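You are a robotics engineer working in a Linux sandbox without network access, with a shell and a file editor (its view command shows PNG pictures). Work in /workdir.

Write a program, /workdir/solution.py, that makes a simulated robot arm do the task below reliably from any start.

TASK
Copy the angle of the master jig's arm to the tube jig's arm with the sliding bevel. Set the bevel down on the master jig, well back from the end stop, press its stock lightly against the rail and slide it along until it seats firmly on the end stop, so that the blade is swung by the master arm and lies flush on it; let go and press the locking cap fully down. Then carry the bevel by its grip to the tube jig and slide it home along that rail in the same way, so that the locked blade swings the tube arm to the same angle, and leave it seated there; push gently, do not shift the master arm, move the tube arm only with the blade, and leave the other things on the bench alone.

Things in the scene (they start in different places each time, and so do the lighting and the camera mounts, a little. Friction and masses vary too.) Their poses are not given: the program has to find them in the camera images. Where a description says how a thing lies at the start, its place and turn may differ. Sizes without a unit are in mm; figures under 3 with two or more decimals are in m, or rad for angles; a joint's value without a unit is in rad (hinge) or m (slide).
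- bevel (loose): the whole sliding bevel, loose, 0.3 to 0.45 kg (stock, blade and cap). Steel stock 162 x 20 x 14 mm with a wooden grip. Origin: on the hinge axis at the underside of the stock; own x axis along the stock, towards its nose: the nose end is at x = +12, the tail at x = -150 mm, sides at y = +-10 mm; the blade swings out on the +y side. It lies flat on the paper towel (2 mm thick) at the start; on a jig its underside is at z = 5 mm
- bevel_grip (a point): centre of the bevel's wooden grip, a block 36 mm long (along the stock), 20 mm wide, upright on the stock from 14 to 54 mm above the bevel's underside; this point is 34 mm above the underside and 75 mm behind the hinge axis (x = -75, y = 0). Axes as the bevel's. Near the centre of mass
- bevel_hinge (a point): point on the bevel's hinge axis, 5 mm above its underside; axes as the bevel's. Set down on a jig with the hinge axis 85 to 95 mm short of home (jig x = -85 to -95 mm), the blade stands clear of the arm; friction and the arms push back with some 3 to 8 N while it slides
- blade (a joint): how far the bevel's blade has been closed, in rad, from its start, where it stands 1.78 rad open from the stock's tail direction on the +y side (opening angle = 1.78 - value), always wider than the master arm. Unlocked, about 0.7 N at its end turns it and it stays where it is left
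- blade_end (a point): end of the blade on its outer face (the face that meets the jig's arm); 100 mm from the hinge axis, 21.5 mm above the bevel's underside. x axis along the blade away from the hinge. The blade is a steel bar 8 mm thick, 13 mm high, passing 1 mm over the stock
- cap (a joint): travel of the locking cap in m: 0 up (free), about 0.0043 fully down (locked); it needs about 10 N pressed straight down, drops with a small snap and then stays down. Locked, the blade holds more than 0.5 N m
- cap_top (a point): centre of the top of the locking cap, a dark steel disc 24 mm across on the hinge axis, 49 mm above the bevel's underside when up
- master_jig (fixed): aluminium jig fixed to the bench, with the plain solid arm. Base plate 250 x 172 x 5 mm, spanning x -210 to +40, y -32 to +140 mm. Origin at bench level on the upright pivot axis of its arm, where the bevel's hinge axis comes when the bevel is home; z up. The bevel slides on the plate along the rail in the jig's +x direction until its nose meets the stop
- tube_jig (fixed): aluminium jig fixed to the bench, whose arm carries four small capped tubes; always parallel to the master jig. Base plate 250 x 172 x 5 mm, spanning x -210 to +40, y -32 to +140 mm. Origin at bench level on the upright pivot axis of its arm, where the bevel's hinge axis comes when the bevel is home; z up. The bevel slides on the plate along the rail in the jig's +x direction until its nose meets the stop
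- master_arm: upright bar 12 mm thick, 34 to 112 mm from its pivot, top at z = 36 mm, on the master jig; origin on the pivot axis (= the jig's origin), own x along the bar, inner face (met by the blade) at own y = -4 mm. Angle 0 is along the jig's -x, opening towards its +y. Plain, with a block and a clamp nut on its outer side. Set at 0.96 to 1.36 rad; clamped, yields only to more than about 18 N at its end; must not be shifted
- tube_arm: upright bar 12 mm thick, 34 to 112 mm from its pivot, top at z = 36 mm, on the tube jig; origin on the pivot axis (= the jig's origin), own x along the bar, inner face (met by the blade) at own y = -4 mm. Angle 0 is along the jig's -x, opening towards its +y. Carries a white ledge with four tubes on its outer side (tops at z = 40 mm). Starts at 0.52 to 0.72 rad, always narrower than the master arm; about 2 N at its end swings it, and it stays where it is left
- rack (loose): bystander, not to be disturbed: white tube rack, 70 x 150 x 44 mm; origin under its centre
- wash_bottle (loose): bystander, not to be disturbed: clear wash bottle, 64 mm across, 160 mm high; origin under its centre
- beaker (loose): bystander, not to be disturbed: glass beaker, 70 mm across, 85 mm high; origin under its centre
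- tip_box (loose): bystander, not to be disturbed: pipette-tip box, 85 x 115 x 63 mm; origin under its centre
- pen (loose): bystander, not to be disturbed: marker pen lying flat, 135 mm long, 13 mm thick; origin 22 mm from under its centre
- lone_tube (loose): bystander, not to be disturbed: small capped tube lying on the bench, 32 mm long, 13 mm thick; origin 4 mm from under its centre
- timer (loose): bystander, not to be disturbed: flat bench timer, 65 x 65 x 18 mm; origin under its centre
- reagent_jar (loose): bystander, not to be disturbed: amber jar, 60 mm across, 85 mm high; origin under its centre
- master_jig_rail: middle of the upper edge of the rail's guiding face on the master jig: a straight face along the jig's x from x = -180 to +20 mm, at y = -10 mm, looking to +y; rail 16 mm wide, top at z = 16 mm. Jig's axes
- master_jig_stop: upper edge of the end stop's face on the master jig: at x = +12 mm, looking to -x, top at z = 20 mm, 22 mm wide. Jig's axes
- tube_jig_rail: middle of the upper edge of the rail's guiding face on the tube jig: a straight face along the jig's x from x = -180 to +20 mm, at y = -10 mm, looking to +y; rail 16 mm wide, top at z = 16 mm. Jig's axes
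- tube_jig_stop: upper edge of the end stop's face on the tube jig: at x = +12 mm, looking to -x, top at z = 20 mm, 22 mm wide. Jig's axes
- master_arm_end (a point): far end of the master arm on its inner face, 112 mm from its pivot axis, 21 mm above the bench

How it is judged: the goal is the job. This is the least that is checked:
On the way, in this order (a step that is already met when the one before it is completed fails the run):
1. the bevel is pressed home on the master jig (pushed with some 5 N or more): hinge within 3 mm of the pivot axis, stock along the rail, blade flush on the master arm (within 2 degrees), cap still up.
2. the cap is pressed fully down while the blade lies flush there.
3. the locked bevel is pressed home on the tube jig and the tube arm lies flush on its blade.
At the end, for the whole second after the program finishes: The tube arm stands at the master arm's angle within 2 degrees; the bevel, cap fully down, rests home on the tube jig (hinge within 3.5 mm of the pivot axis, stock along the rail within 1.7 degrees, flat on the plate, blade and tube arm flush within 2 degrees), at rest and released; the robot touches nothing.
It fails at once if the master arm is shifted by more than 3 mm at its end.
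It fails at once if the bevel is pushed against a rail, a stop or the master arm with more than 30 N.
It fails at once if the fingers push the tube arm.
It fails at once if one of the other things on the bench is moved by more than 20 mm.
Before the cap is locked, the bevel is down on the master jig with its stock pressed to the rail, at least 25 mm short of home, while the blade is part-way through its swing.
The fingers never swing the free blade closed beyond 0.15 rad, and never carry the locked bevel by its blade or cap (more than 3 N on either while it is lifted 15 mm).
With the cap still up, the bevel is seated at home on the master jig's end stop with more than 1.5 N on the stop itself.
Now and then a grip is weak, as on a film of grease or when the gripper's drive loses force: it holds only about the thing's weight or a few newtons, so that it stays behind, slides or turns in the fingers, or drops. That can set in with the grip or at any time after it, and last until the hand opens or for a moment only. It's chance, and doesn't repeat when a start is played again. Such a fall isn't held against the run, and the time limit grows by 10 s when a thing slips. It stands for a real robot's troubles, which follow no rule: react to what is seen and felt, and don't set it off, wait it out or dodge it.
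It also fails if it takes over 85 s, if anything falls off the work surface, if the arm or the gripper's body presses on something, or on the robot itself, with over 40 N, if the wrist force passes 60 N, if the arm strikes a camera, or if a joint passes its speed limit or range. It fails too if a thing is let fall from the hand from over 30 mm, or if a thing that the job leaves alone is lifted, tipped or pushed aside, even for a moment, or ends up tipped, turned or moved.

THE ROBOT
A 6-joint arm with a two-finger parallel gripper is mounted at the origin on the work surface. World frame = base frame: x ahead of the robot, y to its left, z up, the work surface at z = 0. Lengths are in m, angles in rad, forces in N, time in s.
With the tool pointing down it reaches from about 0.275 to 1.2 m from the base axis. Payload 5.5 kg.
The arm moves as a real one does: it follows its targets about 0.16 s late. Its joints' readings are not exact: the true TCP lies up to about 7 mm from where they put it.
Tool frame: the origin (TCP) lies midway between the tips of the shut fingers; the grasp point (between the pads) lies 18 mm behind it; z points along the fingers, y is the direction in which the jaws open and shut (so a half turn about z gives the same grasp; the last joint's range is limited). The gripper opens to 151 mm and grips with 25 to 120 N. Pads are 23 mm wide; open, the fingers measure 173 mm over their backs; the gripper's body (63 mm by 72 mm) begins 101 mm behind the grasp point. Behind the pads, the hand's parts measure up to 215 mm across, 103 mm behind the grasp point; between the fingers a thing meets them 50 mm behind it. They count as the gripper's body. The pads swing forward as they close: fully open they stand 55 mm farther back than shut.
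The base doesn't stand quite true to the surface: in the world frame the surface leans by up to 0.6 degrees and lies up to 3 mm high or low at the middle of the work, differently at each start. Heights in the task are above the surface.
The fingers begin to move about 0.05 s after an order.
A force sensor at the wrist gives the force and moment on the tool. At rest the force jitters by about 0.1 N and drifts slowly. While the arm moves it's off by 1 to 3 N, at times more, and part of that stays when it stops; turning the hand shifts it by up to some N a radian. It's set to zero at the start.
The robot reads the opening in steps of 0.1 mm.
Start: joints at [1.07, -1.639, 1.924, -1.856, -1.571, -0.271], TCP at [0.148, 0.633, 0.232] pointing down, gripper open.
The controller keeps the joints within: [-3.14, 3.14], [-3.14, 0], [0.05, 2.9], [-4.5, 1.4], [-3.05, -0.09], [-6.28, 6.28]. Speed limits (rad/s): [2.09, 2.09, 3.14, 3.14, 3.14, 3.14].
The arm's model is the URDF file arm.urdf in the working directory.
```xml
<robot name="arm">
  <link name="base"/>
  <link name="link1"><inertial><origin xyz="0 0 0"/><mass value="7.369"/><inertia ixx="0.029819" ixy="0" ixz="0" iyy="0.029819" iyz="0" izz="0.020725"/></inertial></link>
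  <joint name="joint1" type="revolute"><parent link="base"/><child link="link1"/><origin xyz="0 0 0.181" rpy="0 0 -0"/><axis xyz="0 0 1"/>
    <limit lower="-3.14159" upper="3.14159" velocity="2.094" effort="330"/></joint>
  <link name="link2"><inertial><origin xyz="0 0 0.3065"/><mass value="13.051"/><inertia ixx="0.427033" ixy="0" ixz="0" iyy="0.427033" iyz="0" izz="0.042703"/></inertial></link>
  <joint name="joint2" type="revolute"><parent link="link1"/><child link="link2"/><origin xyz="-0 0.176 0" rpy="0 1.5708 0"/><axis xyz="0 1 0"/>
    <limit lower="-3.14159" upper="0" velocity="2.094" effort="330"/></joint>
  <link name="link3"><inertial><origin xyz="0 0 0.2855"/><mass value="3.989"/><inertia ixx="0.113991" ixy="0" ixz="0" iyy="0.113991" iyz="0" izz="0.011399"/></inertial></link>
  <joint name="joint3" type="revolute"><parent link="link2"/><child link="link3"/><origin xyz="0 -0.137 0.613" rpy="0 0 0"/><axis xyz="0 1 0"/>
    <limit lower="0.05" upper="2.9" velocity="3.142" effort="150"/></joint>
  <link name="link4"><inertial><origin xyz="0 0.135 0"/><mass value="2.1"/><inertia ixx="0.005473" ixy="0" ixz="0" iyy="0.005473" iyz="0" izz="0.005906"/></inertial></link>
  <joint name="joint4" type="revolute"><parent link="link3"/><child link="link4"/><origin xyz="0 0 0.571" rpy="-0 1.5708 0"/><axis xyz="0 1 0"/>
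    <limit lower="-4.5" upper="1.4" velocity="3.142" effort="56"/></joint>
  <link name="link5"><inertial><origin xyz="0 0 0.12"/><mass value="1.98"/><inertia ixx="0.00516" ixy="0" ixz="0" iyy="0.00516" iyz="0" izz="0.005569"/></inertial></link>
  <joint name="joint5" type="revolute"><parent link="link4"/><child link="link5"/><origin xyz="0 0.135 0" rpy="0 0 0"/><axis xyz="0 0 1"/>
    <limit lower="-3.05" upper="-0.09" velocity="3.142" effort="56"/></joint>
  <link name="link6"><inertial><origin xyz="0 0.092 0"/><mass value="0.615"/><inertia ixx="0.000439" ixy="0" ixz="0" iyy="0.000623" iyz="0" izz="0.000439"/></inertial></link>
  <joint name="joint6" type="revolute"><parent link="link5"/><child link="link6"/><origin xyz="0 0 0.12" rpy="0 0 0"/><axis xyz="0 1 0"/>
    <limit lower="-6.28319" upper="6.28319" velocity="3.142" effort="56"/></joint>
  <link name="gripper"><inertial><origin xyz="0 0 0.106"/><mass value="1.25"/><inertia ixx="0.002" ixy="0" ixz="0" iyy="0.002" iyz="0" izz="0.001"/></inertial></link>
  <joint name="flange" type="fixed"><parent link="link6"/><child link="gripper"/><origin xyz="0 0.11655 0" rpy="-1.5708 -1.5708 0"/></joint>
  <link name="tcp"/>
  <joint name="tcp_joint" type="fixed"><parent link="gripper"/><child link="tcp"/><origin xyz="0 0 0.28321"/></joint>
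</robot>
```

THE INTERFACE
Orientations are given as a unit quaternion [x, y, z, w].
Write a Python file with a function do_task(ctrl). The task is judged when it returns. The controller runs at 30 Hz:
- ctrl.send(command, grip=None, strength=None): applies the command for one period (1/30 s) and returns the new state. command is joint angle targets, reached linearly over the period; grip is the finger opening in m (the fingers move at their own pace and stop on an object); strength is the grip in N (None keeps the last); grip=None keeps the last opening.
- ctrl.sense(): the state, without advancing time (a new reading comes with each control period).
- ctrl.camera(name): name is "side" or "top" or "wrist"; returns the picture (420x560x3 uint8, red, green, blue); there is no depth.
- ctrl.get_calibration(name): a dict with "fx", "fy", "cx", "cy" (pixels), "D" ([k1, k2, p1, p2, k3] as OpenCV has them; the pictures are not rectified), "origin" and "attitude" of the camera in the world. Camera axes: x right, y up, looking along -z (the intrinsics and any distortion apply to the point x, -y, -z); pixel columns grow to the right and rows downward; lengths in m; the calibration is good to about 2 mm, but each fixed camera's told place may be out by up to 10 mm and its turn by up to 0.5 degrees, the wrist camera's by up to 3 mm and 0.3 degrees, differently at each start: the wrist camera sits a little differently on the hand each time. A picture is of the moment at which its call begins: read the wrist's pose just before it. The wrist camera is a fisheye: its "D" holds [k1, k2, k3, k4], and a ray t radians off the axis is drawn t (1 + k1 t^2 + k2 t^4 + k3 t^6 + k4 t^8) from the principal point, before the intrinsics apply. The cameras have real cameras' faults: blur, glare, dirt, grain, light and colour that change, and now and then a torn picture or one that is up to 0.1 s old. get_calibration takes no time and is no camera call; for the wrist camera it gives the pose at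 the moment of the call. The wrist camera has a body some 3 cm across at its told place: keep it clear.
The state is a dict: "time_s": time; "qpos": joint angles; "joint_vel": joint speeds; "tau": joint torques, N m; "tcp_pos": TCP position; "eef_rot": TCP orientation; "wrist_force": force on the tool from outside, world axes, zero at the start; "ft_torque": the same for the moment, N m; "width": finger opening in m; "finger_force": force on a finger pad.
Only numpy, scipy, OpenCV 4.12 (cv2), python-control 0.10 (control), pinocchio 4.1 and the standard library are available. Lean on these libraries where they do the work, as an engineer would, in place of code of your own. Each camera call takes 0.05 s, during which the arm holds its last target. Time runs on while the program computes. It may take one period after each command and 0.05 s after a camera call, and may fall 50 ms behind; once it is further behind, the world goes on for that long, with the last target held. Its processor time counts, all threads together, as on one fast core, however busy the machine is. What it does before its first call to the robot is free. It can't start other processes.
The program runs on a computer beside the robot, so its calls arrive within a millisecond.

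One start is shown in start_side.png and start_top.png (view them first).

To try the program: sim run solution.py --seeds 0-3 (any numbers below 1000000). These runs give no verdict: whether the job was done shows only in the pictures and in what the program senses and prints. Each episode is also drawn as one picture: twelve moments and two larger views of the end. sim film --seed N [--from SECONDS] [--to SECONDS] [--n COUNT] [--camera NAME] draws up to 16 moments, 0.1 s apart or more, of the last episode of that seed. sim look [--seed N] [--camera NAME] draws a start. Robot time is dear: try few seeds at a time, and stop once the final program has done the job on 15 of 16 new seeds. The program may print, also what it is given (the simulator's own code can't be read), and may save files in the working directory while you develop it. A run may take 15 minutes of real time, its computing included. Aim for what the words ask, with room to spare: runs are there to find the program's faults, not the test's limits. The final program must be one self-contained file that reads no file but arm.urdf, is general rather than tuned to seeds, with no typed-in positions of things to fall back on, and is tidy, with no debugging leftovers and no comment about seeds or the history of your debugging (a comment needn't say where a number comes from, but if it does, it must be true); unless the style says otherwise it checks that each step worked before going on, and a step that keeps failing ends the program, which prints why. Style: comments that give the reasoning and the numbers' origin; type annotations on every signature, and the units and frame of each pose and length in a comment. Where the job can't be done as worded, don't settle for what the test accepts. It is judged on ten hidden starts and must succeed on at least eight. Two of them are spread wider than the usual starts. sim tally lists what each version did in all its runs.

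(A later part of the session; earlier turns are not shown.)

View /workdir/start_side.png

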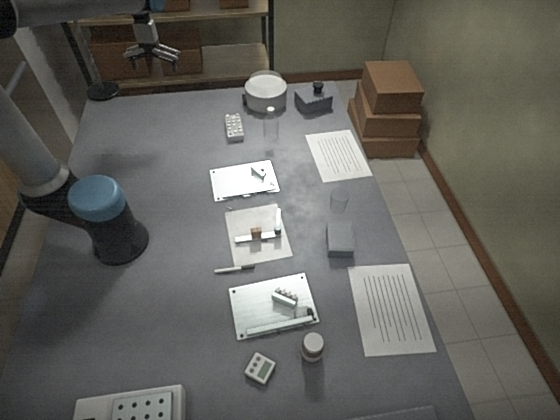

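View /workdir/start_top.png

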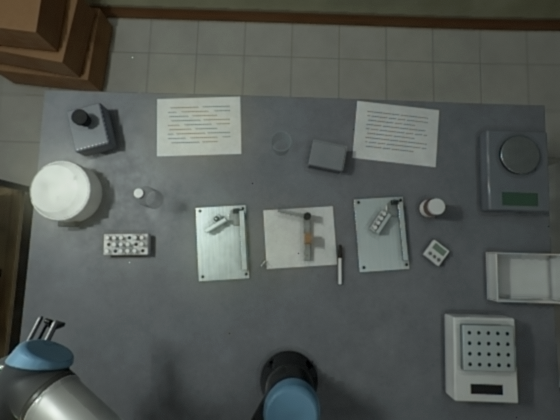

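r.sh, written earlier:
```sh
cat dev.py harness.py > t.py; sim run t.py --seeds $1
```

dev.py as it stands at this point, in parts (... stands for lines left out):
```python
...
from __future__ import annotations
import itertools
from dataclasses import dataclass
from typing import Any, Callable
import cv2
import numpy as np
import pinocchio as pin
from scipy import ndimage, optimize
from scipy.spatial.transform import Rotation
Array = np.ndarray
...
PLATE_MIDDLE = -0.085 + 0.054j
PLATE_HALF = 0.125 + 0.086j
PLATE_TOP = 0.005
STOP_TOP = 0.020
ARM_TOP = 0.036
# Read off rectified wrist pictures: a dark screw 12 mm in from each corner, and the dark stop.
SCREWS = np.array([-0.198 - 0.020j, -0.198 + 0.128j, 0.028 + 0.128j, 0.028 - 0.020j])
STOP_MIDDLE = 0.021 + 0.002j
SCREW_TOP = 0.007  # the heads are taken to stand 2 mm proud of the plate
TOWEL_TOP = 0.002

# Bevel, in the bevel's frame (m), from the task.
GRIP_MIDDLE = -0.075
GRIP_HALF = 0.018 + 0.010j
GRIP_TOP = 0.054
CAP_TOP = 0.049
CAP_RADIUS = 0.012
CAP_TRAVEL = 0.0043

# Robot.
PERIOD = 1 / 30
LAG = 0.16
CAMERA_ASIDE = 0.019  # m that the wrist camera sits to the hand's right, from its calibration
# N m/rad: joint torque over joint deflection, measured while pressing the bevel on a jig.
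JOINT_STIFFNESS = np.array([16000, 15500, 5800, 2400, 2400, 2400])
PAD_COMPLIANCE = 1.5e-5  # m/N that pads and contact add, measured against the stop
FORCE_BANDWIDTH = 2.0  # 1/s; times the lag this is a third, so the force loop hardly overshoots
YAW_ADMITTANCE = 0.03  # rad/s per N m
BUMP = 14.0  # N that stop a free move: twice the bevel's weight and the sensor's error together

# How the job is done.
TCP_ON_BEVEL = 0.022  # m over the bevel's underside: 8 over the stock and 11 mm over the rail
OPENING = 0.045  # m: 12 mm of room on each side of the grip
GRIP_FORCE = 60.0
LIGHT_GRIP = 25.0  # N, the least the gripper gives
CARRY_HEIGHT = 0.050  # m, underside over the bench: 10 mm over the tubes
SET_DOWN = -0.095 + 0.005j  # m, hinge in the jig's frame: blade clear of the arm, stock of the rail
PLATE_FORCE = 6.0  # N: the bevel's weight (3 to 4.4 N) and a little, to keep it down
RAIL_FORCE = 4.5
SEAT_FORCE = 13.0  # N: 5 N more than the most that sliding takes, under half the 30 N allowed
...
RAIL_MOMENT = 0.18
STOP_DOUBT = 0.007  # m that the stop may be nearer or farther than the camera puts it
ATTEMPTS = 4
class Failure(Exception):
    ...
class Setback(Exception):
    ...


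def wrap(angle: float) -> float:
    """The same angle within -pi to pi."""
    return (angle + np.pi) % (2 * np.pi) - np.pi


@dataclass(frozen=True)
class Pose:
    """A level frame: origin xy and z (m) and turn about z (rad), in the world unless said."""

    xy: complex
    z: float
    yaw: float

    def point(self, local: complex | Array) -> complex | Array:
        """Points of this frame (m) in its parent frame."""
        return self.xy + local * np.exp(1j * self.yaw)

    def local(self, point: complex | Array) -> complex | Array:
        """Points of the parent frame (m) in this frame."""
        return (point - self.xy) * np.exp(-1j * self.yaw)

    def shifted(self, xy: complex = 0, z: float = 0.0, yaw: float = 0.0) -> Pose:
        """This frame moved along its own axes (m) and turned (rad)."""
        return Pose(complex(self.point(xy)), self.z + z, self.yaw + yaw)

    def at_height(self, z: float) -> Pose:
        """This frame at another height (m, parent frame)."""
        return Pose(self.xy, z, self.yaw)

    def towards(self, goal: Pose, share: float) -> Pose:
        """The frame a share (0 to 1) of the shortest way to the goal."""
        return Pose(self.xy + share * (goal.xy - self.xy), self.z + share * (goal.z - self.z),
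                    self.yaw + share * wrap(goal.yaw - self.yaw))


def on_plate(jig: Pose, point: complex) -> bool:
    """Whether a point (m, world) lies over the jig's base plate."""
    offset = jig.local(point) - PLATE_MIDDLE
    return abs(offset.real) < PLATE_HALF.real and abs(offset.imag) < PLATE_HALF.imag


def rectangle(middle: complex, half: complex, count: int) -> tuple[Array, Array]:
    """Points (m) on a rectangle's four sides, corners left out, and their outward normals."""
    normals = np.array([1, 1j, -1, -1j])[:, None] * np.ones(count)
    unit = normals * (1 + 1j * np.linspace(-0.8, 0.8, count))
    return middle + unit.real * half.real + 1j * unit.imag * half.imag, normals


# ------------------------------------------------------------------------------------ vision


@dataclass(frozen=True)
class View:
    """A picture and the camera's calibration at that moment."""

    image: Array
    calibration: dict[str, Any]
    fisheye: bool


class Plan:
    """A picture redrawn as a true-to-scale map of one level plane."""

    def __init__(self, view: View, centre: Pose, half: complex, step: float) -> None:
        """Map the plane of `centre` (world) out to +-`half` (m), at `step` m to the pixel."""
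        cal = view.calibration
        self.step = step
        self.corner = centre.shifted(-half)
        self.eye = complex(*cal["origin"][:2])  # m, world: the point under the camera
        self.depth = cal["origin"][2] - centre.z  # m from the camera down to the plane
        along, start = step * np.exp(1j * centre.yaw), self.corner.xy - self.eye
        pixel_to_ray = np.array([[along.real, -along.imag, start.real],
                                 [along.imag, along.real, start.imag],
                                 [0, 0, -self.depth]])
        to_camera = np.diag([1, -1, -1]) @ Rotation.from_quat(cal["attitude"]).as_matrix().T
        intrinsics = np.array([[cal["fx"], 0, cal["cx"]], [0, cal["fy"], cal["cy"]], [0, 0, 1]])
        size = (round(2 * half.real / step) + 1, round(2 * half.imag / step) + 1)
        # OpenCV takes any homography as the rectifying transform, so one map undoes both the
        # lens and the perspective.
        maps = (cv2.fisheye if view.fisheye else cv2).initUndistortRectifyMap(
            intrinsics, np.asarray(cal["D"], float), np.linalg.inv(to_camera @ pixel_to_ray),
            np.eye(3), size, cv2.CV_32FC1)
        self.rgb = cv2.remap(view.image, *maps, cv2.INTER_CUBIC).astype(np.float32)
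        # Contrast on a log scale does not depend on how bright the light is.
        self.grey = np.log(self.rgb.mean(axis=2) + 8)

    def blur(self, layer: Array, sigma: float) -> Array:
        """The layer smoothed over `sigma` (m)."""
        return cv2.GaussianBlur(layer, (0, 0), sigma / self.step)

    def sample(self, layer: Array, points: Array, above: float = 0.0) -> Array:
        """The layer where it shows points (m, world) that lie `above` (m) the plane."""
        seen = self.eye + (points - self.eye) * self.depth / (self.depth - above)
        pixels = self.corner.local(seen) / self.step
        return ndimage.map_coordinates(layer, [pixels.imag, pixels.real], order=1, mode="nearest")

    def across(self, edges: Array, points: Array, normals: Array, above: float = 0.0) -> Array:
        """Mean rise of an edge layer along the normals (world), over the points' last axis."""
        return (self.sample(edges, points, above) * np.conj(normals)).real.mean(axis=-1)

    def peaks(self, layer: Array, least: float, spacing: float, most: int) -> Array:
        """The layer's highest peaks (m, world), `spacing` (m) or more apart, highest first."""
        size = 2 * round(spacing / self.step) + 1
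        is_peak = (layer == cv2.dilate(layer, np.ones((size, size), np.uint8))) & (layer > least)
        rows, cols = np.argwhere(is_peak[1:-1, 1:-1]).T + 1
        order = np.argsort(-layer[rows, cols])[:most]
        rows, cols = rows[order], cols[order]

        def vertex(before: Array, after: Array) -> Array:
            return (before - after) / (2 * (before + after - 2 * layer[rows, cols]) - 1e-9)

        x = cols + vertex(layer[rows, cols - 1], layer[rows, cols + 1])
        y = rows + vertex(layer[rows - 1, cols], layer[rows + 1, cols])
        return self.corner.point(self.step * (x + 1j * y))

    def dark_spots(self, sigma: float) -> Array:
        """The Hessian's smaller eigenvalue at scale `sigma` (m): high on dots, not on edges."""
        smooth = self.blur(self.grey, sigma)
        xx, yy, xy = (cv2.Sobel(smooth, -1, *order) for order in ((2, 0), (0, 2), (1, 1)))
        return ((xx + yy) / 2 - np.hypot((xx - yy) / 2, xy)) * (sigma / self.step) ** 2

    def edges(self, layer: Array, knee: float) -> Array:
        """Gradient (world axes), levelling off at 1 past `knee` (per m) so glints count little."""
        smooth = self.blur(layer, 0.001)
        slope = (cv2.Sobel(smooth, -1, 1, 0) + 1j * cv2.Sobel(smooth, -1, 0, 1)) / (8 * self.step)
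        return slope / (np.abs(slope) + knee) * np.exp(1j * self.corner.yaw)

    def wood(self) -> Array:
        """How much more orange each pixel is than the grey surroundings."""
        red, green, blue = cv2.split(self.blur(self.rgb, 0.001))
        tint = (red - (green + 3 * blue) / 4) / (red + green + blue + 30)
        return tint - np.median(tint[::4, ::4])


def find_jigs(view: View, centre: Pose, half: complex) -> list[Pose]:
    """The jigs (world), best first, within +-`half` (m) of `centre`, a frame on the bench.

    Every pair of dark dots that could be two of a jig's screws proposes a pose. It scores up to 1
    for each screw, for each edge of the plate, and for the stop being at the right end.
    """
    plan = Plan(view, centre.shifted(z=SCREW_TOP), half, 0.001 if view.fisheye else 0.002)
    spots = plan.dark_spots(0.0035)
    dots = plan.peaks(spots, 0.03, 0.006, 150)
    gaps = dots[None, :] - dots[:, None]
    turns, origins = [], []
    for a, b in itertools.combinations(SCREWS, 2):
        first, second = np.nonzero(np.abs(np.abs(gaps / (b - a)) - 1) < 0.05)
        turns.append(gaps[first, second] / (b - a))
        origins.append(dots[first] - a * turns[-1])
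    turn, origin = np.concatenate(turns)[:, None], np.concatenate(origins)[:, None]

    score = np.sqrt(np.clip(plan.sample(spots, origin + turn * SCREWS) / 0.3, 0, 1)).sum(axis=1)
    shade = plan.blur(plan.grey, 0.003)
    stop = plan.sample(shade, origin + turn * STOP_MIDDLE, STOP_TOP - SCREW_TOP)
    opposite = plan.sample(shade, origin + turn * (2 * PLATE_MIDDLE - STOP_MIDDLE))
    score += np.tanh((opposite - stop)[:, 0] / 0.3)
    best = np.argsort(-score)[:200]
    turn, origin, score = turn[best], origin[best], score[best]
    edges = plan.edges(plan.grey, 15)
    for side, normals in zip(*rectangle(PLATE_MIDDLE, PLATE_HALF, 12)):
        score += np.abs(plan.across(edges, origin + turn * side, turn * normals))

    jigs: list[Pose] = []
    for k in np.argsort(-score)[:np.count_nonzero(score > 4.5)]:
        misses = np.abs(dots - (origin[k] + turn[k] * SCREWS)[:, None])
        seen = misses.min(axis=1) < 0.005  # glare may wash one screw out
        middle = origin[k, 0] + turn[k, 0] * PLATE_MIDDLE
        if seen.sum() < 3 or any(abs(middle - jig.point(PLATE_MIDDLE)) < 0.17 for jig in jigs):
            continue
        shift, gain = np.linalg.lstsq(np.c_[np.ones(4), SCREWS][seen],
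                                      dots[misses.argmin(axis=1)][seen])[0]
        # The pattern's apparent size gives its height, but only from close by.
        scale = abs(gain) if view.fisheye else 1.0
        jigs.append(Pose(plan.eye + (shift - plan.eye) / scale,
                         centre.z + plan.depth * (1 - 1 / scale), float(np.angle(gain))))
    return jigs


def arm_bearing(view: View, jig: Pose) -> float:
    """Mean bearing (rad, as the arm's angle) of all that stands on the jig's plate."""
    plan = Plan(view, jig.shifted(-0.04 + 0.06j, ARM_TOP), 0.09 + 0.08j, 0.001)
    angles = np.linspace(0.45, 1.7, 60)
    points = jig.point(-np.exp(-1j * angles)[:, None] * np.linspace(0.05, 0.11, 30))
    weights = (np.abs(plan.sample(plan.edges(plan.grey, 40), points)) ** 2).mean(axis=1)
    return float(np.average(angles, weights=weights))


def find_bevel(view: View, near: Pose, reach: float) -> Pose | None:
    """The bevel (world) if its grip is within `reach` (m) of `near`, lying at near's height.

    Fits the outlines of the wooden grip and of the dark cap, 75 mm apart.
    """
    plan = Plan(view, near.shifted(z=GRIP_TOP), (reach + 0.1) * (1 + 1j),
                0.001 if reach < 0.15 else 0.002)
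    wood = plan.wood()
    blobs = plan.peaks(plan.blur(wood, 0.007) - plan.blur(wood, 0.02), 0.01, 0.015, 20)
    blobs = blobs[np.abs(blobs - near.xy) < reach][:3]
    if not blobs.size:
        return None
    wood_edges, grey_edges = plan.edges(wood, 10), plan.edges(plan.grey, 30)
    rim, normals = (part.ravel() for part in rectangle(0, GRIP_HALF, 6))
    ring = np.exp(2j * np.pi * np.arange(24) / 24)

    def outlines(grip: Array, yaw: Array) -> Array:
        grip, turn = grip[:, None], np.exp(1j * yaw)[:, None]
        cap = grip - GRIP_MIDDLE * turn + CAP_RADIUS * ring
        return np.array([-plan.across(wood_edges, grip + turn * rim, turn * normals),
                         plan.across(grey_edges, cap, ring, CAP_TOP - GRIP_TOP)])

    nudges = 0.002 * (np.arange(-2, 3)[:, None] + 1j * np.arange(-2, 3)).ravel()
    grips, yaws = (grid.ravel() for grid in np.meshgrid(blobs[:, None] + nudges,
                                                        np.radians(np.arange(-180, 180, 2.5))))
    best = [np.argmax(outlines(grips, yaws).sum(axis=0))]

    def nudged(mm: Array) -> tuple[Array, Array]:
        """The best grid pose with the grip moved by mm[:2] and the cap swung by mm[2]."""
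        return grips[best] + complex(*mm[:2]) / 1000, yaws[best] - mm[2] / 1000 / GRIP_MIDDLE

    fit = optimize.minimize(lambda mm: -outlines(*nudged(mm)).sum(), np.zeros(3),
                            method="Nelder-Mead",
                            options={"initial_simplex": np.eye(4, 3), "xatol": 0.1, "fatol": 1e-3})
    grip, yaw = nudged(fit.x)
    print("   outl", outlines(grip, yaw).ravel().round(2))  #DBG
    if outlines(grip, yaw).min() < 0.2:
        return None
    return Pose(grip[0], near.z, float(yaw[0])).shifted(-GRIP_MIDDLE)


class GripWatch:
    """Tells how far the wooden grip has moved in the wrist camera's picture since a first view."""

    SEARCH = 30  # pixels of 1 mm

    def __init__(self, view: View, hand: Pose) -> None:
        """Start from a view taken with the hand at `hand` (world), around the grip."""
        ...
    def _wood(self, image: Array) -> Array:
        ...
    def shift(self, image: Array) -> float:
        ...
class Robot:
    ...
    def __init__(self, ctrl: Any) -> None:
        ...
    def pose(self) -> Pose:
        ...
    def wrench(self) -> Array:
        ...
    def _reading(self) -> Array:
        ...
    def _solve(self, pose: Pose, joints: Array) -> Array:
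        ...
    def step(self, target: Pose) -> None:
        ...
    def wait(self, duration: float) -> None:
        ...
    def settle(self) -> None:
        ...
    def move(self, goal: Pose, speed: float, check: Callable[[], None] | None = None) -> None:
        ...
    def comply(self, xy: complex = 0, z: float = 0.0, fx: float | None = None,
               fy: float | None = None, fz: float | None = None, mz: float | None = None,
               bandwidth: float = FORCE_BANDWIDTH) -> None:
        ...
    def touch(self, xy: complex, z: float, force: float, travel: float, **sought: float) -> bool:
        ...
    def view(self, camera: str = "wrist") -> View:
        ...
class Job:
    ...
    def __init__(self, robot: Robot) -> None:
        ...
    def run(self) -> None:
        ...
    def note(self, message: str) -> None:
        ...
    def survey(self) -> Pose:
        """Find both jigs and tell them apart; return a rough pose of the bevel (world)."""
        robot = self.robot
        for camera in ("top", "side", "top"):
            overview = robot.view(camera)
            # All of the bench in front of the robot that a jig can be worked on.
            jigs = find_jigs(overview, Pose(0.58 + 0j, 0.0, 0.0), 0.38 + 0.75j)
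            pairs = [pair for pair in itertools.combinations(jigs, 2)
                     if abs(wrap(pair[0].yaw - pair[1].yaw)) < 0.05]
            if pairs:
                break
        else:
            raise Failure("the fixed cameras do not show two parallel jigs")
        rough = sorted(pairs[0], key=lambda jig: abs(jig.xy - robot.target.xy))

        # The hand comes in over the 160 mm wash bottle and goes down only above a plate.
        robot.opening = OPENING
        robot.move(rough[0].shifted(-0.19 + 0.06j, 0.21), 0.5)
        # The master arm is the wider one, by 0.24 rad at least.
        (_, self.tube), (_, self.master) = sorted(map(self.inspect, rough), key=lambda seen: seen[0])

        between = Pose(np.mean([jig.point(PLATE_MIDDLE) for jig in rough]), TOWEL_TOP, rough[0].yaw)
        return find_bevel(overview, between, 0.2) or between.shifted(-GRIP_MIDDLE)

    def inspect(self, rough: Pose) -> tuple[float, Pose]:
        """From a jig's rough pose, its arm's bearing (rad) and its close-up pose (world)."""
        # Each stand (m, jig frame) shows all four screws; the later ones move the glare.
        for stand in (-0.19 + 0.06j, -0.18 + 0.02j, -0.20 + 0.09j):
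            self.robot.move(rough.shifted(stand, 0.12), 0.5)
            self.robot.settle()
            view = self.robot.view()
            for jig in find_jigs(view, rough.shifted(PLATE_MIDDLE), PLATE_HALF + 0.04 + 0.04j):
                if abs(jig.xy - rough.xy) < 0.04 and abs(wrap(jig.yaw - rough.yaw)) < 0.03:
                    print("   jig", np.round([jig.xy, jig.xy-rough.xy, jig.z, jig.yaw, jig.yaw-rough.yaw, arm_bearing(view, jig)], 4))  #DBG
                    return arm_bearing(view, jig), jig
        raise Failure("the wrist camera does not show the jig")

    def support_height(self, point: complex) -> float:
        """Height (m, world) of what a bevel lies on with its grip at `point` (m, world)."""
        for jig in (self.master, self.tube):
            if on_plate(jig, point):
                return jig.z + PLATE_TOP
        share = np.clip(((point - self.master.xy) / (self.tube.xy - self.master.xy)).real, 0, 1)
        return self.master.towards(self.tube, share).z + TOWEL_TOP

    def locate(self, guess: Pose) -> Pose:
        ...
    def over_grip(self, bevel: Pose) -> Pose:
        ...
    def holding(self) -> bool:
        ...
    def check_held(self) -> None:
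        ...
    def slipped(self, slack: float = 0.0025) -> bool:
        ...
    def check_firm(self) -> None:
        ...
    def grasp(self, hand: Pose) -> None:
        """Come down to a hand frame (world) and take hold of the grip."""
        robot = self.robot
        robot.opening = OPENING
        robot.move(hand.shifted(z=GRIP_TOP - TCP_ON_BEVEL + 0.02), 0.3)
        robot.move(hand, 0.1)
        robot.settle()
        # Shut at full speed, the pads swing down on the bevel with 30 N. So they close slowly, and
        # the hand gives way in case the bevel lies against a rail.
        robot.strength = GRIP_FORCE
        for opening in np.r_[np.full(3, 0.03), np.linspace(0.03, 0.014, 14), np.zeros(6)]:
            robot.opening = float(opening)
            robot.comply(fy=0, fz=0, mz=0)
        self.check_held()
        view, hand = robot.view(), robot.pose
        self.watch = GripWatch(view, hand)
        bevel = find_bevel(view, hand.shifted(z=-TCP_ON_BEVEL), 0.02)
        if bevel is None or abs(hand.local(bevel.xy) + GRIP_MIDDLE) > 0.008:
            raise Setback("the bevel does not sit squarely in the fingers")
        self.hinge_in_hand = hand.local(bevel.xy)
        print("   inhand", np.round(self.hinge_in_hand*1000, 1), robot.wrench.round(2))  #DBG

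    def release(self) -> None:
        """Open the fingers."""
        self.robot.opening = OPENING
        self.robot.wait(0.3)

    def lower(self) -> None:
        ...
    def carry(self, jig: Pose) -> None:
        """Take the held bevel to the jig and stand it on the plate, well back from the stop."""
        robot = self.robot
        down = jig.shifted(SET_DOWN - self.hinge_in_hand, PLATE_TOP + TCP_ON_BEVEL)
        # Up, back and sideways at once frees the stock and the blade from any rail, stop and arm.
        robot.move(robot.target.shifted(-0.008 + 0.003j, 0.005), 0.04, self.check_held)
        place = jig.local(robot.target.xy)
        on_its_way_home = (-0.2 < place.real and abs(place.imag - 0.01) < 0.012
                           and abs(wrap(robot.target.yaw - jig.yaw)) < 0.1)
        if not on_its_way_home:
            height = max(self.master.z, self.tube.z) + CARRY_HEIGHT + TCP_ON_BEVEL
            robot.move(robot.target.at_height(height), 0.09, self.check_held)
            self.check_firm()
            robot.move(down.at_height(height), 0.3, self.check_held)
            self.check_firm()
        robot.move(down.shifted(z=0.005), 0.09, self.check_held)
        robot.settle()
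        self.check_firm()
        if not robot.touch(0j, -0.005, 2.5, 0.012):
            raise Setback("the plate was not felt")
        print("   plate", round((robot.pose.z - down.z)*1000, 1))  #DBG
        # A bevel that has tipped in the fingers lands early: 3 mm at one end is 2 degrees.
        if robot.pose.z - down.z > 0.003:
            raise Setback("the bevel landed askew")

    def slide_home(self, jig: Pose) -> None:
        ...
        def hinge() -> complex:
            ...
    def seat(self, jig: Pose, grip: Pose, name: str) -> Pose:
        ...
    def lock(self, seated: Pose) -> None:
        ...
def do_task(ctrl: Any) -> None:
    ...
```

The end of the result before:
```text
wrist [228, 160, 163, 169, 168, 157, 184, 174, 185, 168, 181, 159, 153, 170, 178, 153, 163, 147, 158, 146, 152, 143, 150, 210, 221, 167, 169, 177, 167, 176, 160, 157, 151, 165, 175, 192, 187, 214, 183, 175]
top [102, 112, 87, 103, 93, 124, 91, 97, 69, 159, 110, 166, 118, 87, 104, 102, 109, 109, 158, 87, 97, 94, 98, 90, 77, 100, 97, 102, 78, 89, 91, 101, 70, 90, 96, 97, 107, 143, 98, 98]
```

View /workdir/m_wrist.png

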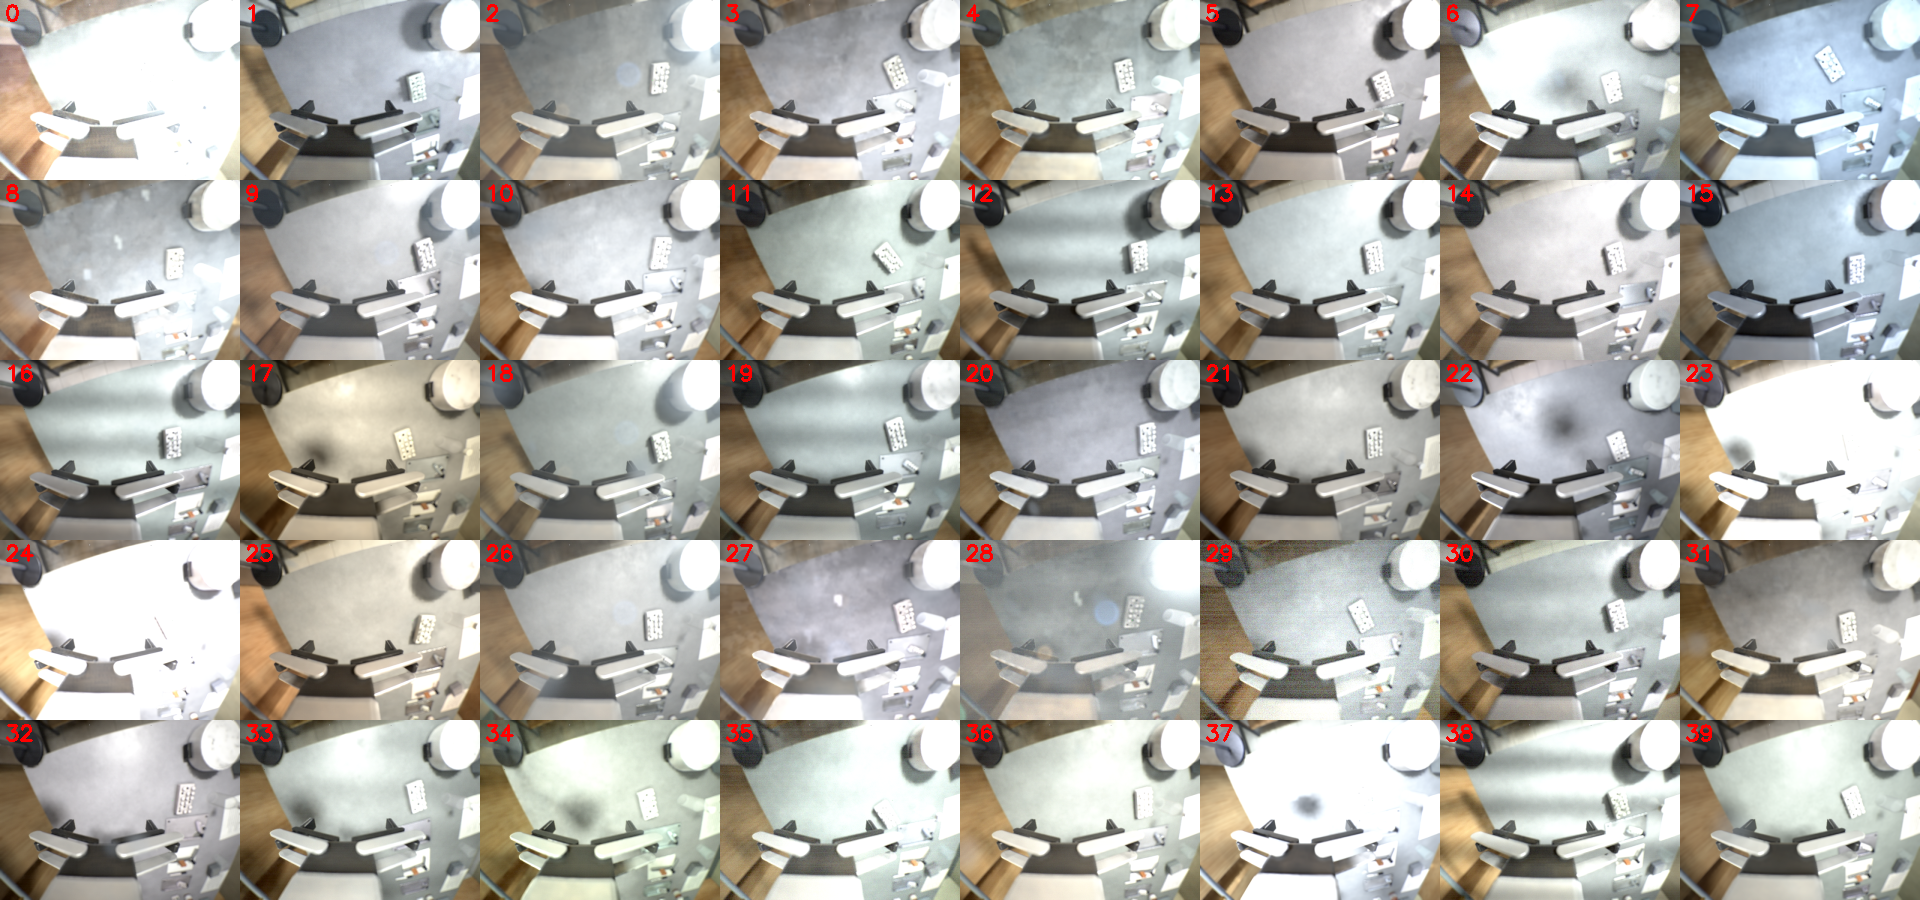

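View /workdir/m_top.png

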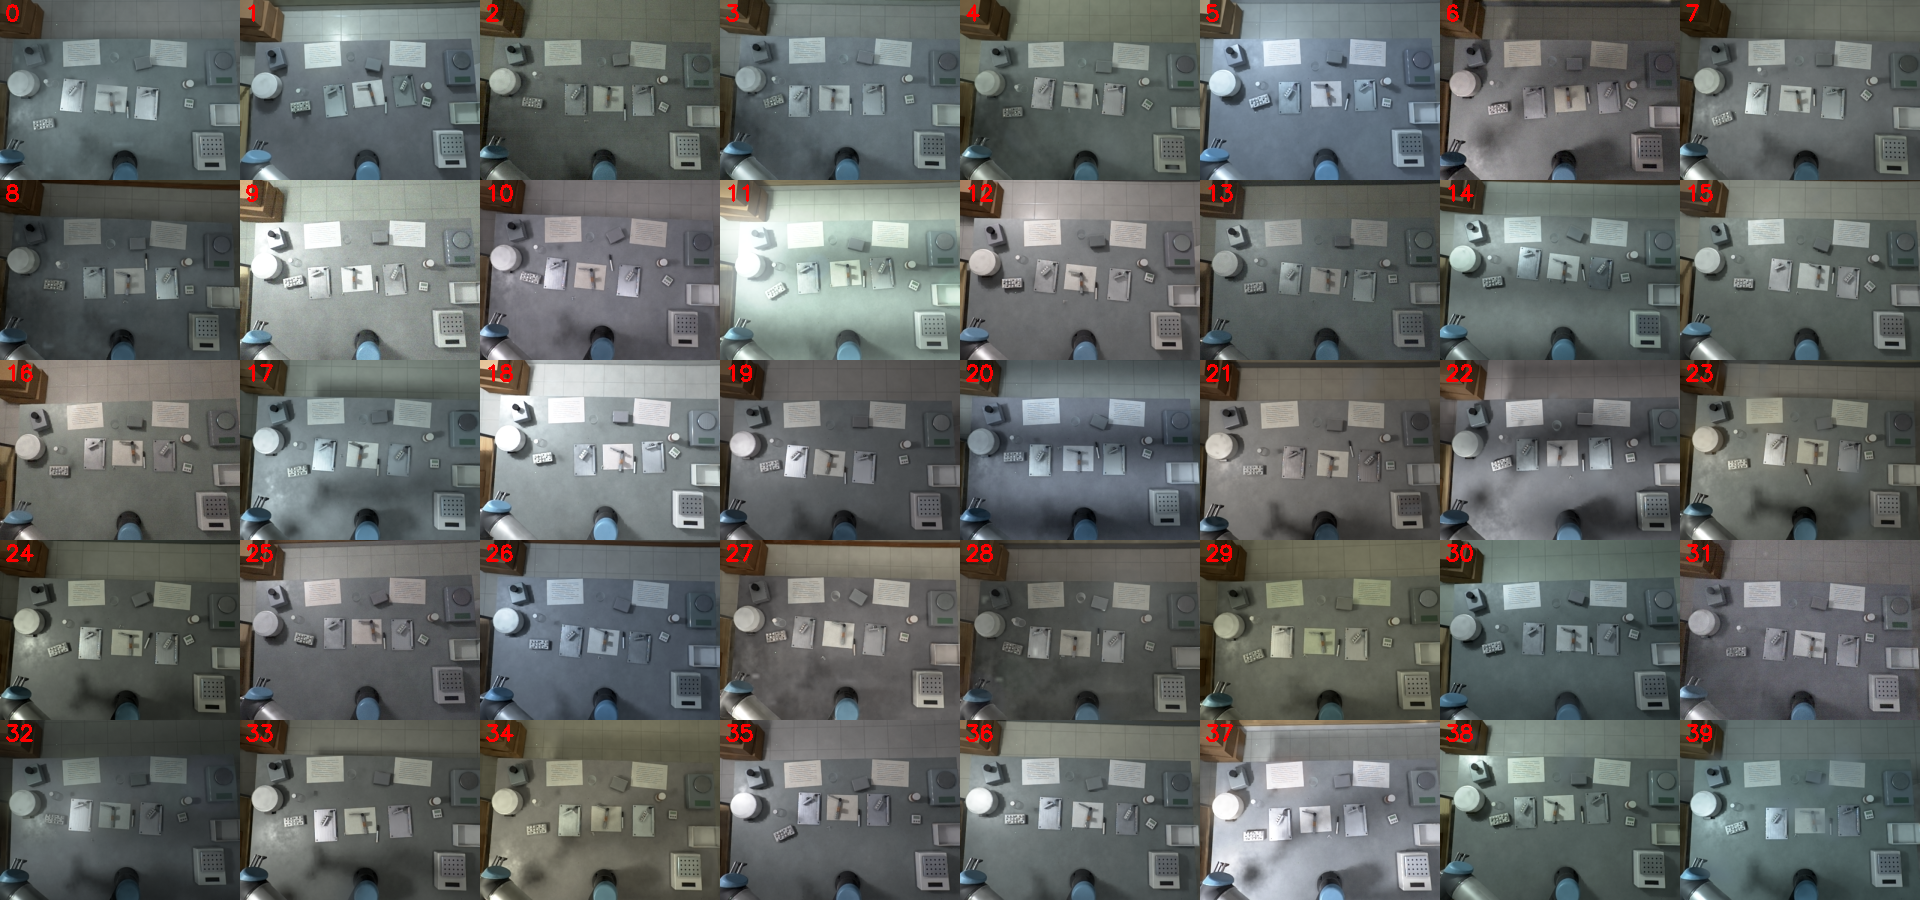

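```bash
cd /workdir; python - <<'E'
s=open('dev.py').read()
def rep(a,b):
    global s
    assert s.count(a)==1,(s.count(a),a)
    s=s.replace(a,b)
def between(a,b,new):
    global s
    i=s.index(a);j=s.index(b,i);s=s[:i]+new+s[j:]
between('def find_jigs(','def arm_bearing(','''@dataclass(frozen=True)
class Sighting:
    """A jig's screws in one picture."""

    jig: Pose  # world, taking the bench to be at z = 0
    screws: Array  # m, jig frame: those that were seen
    dots: Array  # m, world: where the plan shows them
    plan: Plan


def find_jigs(view: View, rough: Pose | None = None) -> list[Sighting]:
    """The jigs in a picture, best first: anywhere on the bench, or near a `rough` pose (world).

    Every pair of dark dots that could be two of a jig's screws proposes a pose. It scores up to 1
    for each screw, for each edge of the plate, and for the stop being at the right end. Near a
    rough pose less is asked, as an overexposed picture shows just two screws and the stop.
    """
    if rough is None:
        plan = Plan(view, Pose(BENCH_MIDDLE, SCREW_TOP, 0.0), BENCH_HALF, 0.002)
        least_score, least_screws = 4.5, 3
    else:
        plan = Plan(view, rough.shifted(PLATE_MIDDLE, SCREW_TOP), PLATE_HALF + 0.04 + 0.04j, 0.001)
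        least_score, least_screws = 1.5, 2
    spots = plan.dark_spots(0.0035)
    dots = plan.peaks(spots, 0.02, 0.004, 200)
    gaps = dots[None, :] - dots[:, None]
    turns, origins = [], []  # a turn is complex: it rotates and scales
    for a, b in itertools.combinations(SCREWS, 2):
        turn = gaps / (b - a)
        origin = dots[:, None] - a * turn
        fits = np.abs(np.abs(turn) - 1) < 0.05
        if rough is not None:
            fits &= np.abs(wrap(np.angle(turn) - rough.yaw)) < 0.035
            fits &= np.abs(origin - rough.xy) < 0.035
        turns.append(turn[fits])
        origins.append(origin[fits])
    turn, origin = np.concatenate(turns)[:, None], np.concatenate(origins)[:, None]

    score = np.sqrt(np.clip(plan.sample(spots, origin + turn * SCREWS) / 0.3, 0, 1)).sum(axis=1)
    shade = plan.blur(plan.grey, 0.003)
    stop = plan.sample(shade, origin + turn * STOP_MIDDLE, STOP_TOP - SCREW_TOP)
    opposite = plan.sample(shade, origin + turn * (2 * PLATE_MIDDLE - STOP_MIDDLE))
    score += np.tanh((opposite - stop)[:, 0] / 0.3)
    best = np.argsort(-score)[:200]
    turn, origin, score = turn[best], origin[best], score[best]
    edges = plan.edges(plan.grey, 15)
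    for side, normals in zip(*rectangle(PLATE_MIDDLE, PLATE_HALF, 12)):
        score += np.abs(plan.across(edges, origin + turn * side, turn * normals))

    found: list[Sighting] = []
    for k in np.argsort(-score)[:np.count_nonzero(score > least_score)]:
        misses = np.abs(dots - (origin[k] + turn[k] * SCREWS)[:, None])
        seen = misses.min(axis=1) < 0.004
        middle = origin[k, 0] + turn[k, 0] * PLATE_MIDDLE
        taken = any(abs(middle - other.jig.point(PLATE_MIDDLE)) < 0.17 for other in found)
        if seen.sum() >= least_screws and not taken:
            screws, matches = SCREWS[seen], dots[misses.argmin(axis=1)][seen]
            gain, shift = np.polyfit(screws, matches, 1)
            if rough is not None: print("   sight", round(score[k], 1), seen*1, plan.sample(spots, matches).round(2), round(abs(gain), 3))  #DBG
            found.append(Sighting(Pose(shift, 0.0, float(np.angle(gain))), screws, matches, plan))
    return found


def fit_jig(sightings: list[Sighting], rough: Pose) -> Pose:
    """The jig's pose (world) that best explains close-up sightings from different places.

    Dots count as good to 0.7 mm; the rough pose's turn to 0.4 degrees and its height to 8 mm.
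    """
    def pose(change: Array) -> Pose:
        return rough.shifted(complex(*change[:2]), *change[2:])

    def residuals(change: Array) -> Array:
        misses = np.concatenate([seen.plan.apparent(pose(change).point(seen.screws), change[2])
                                 - seen.dots for seen in sightings]) / 0.0007
        return np.r_[misses.real, misses.imag, change[2] / 0.008, change[3] / 0.007]

    start = optimize.least_squares(residuals, np.zeros(4)).x
    print("   res", (np.abs(residuals(start)[:-2].reshape(2,-1).T@[1,1j])*.7).round(1))  #DBG
    return pose(optimize.least_squares(residuals, start, loss="soft_l1").x)


''')
rep('''    def sample(self, layer: Array, points: Array, above: float = 0.0) -> Array:
        """The layer where it shows points (m, world) that lie `above` (m) the plane."""
        seen = self.eye + (points - self.eye) * self.depth / (self.depth - above)
        pixels = self.corner.local(seen) / self.step
''','''    def apparent(self, points: Array, above: float) -> Array:
        """Where (m, world) the map shows points (m, world) that lie `above` (m) its plane."""
        return self.eye + (points - self.eye) * self.depth / (self.depth - above)

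    def sample(self, layer: Array, points: Array, above: float = 0.0) -> Array:
        """The layer's values for points (m, world) that lie `above` (m) the plane."""
        pixels = self.corner.local(self.apparent(points, above)) / self.step
''')
rep('''TOWEL_TOP = 0.002
''','''
# Bench, in the world (m): the stretch in front of the robot that is searched for the jigs.
BENCH_MIDDLE = 0.58 + 0j
BENCH_HALF = 0.38 + 0.75j
TOWEL_TOP = 0.002
''')
rep('''CAP_RADIUS = 0.012
''','''CAP_RIM = 0.012 * np.exp(2j * np.pi * np.arange(24) / 24)  # points about the hinge axis
''')
rep('''    ring = np.exp(2j * np.pi * np.arange(24) / 24)
''','')
rep('''        cap = grip - GRIP_MIDDLE * turn + CAP_RADIUS * ring
''','''        cap = grip - GRIP_MIDDLE * turn + CAP_RIM
''')
rep("cap, ring, CAP_TOP","cap, np.sign(CAP_RIM), CAP_TOP")
rep('''    nudges = 0.002 * (np.arange(-2, 3)[:, None] + 1j * np.arange(-2, 3)).ravel()
    grips, yaws = (grid.ravel() for grid in np.meshgrid(blobs[:, None] + nudges,
''','''    grips, yaws = (grid.ravel() for grid in np.meshgrid(blobs[:, None] + lattice(0.002, 3),
''')
rep('''def rectangle(''','''def lattice(spacing: float, count: int) -> Array:
    """A square grid of points (m) about the origin, `count` of them to each side."""
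    line = spacing * np.arange(-count, count + 1)
    return (line[:, None] + 1j * line).ravel()


def rectangle(''')
rep('''class GripWatch:''','''def find_cap(view: View, near: Pose) -> complex | None:
    """The cap's centre (m, world) if it is within 10 mm of that of a bevel at `near` (world)."""
    plan = Plan(view, near.shifted(z=CAP_TOP), 0.03 + 0.03j, 0.001)
    centres = near.point(lattice(0.0005, 20))
    fit = plan.across(plan.edges(plan.grey, 30), centres[:, None] + CAP_RIM, np.sign(CAP_RIM))
    print("   cap", fit.max().round(2))  #DBG
    return complex(centres[fit.argmax()]) if fit.max() > 0.2 else None


class GripWatch:''')
between('''            # All of the bench''','''            pairs =''','''            jigs = [sighting.jig for sighting in find_jigs(overview)]
''')
between('''        # The hand comes in over''','''        between = Pose''','''        # The hand comes in over the 160 mm wash bottle and goes down only above a plate.
        robot.opening = OPENING
        robot.move(rough[0].shifted(STANDS[0], 0.21), 0.5)
        # The master arm is the wider one, by 0.24 rad at least.
        inspected = [self.inspect(jig, overview) for jig in rough]
        (_, self.tube), (_, self.master) = sorted(inspected, key=lambda seen: seen[0])

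''')
between('    def inspect(','    def support_height','''    def inspect(self, rough: Pose, overview: View) -> tuple[float, Pose]:
        """From a jig's rough pose, its arm's bearing (rad) and its close-up pose (world)."""
        sightings, views = [], []
        for stand in STANDS:
            self.robot.move(rough.shifted(stand, 0.12), 0.5)
            self.robot.settle()
            views.append(self.robot.view())
            sightings += find_jigs(views[-1], rough)
            if len(sightings) >= 2:
                jig = fit_jig(sightings, rough)
                bearings = [arm_bearing(overview, rough), *(arm_bearing(v, jig) for v in views)]
                print("   jig", np.round(jig.xy*1e3,1), np.round((jig.xy-rough.xy)*1e3,1), "z", round(jig.z*1e3,1), "yaw", np.degrees([jig.yaw, jig.yaw-rough.yaw]).round(2), np.round(bearings,2))  #DBG
                return float(np.mean(bearings)), jig
        raise Failure("the wrist camera does not show the jig")

''')
rep('''TCP_ON_BEVEL = 0.022''','''# Places of the hand (m, jig frame) from which the wrist camera sees all four screws. The first two
# lie far apart to fix the height; the others are spares, for glare or dirt on the lens.
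STANDS = (-0.19 + 0.09j, -0.19 + 0j, -0.21 + 0.03j, -0.21 + 0.08j)
TCP_ON_BEVEL = 0.022''')
between('''        # Shut at full speed''','''    def release''','''        self.squeeze()

    def squeeze(self) -> None:
        """Close the fingers on the grip and see how the bevel sits in them."""
        robot = self.robot
        # Shut at full speed, the pads swing down on the bevel with 30 N. So they close slowly, and
        # the hand gives way in case the bevel lies against a rail.
        robot.strength = GRIP_FORCE
        for opening in np.r_[np.full(3, 0.03), np.linspace(0.03, 0.014, 14), np.zeros(6)]:
            robot.opening = float(opening)
            robot.comply(fy=0, fz=0, mz=0)
        self.check_held()
        view, hand = robot.view(), robot.pose
        self.watch = GripWatch(view, hand)
        cap = find_cap(view, hand.shifted(-GRIP_MIDDLE, -TCP_ON_BEVEL))
        if cap is None or abs(hand.local(cap) + GRIP_MIDDLE) > 0.008:
            raise Setback("the bevel does not sit squarely in the fingers")
        self.hinge_in_hand = hand.local(cap)
        print("   inhand", np.round(self.hinge_in_hand*1000, 1), robot.wrench.round(2))  #DBG

''')
rep("robot.move(down.shifted(z=0.005), 0.09","robot.move(down.shifted(z=0.007), 0.09")
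rep("robot.touch(0j, -0.005, 2.5, 0.012)","robot.touch(0j, -0.006, 2.5, 0.015)")
rep('''        # A bevel that has tipped in the fingers lands early: 3 mm at one end is 2 degrees.
        if robot.pose.z - down.z > 0.003:
            raise Setback("the bevel landed askew")
''','''        # A bevel that has tipped in the fingers lands early: 2.5 mm at one end is 2 degrees.
        if robot.pose.z - down.z > 0.0025:
            self.note("the bevel landed early: letting it lie flat and gripping it again")
            self.release()
            self.squeeze()
''')
open('dev.py','w').write(s)
E
cat dev.py > e4.py; cat >> e4.py <<'E'
def do_task(ctrl):
    j=Job(Robot(ctrl)); j.grasp(j.over_grip(j.locate(j.survey())))
E
cat harness.py >> e4.py; for s in 0 24 28 29; do sim run e4.py --seeds $s | grep -v -e peaks -e drawn -e '1 run' -e printed & done; wait
```

```text
seed 24: ran (14.48 s)
    key 16894
       sight 4.4 [1 0 1 1] [0.11 0.74 0.48] 1.002
       sight 4.6 [1 0 1 1] [0.07 0.63 0.75] 1.003
       res [0.5 0.4 0.7 0.4 1.  0.4]
       jig (543.5+235.6j) (19-9.2j) z 0.9 yaw [-1.28  0.05] [1.18 1.18 1.16]
       sight 5.2 [1 0 1 1] [0.17 0.79 0.42] 0.986
       sight 4.8 [0 1 1 1] [0.03 0.74 0.62] 0.986
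       res [1.  0.4 0.9 0.3 0.8 0.9]
       jig (511.1-370.9j) (11.6-15.9j) z -4.0 yaw [-1.18  0.23] [0.91 0.65 0.64]
       outl [0.48 0.8 ]
       outl [0.69 0.79]
       cap 0.74
       inhand (75.5+1.5j) [1.68 0.43 1.1  0.  ]
seed 0: ran (13.87 s, 0.05 s of it while the program computed)
    key 342
       sight 3.5 [0 0 1 1] [0.4  0.34] 1.015
       sight 3.5 [0 0 1 1] [0.47 0.53] 1.019
       res [0.5 0.3 0.5 0.2]
       jig (598+337.8j) (-4.3-1.9j) z 6.1 yaw [-5.81  0.17] [0.88 0.83 0.85]
       sight 3.5 [0 0 1 1] [0.38 0.41] 1.007
       sight 3.2 [0 0 1 1] [0.36 0.46] 1.006
       res [0.6 0.9 0.9 0.7]
       jig (529.7-241.4j) (-4.7-4.3j) z 2.8 yaw [-5.69  0.2 ] [1.38 1.56 1.55]
       outl [0.25 0.62]
       outl [0.36 0.67]
       cap 0.7
       inhand (76-1j) [ 0.64 -0.22 -0.17 -0.01]
seed 29: ran (13.97 s, 0.06 s of it while the program computed)
    key 67125
       sight 6.5 [1 1 1 1] [0.47 0.35 0.83 0.52] 0.995
       sight 6.4 [1 1 1 1] [0.4  0.27 0.79 0.63] 0.996
       res [0.5 1.  0.3 1.1 0.9 0.1 1.3 0.7]
       jig (560.2+301.9j) (9.5+3.3j) z -1.2 yaw [-2.45  0.15] [1.4  1.39 1.4 ]
       sight 7.3 [1 1 1 1] [0.44 0.51 0.81 0.46] 1.012
       sight 7.2 [1 1 1 1] [0.41 0.44 0.71 0.67] 1.01
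       res [0.7 0.9 0.2 1.5 1.5 0.2 1.6 0.3]
       jig (524.6-282.9j) (0.6-3.7j) z 3.9 yaw [-2.45  0.06] [1.01 0.95 0.88]
       outl [0.48 0.78]
       outl [0.66 0.77]
       cap 0.77
       inhand (75.5-1j) [1.67 0.33 0.56 0.01]
seed 28: ran (14.28 s)
    key 20482
       sight 4.6 [1 0 1 1] [0.03 0.38 0.2 ] 1.006
       sight 4.9 [1 0 1 1] [0.05 0.37 0.29] 1.007
       res [0.8 0.5 1.4 0.4 1.  0.3]
       jig (558.1+320.4j) (16-8.8j) z 2.3 yaw [-3.   -0.23] [1.45 1.38 1.35]
       sight 7.5 [1 1 1 1] [0.33 0.41 0.53 0.26] 1.001
       sight 7.6 [1 1 1 1] [0.33 0.32 0.47 0.37] 0.999
       res [0.6 0.7 0.1 1.7 0.6 0.1 1.4 0.2]
       jig (527.6-272.2j) (6.3-11.4j) z 0.1 yaw [-3.04 -0.17] [1.02 0.94 0.86]
       outl [0.48 0.79]
       outl [0.53 0.68]
       cap 0.68
       inhand (74+2j) [ 1.29  0.16  0.66 -0.01]
```

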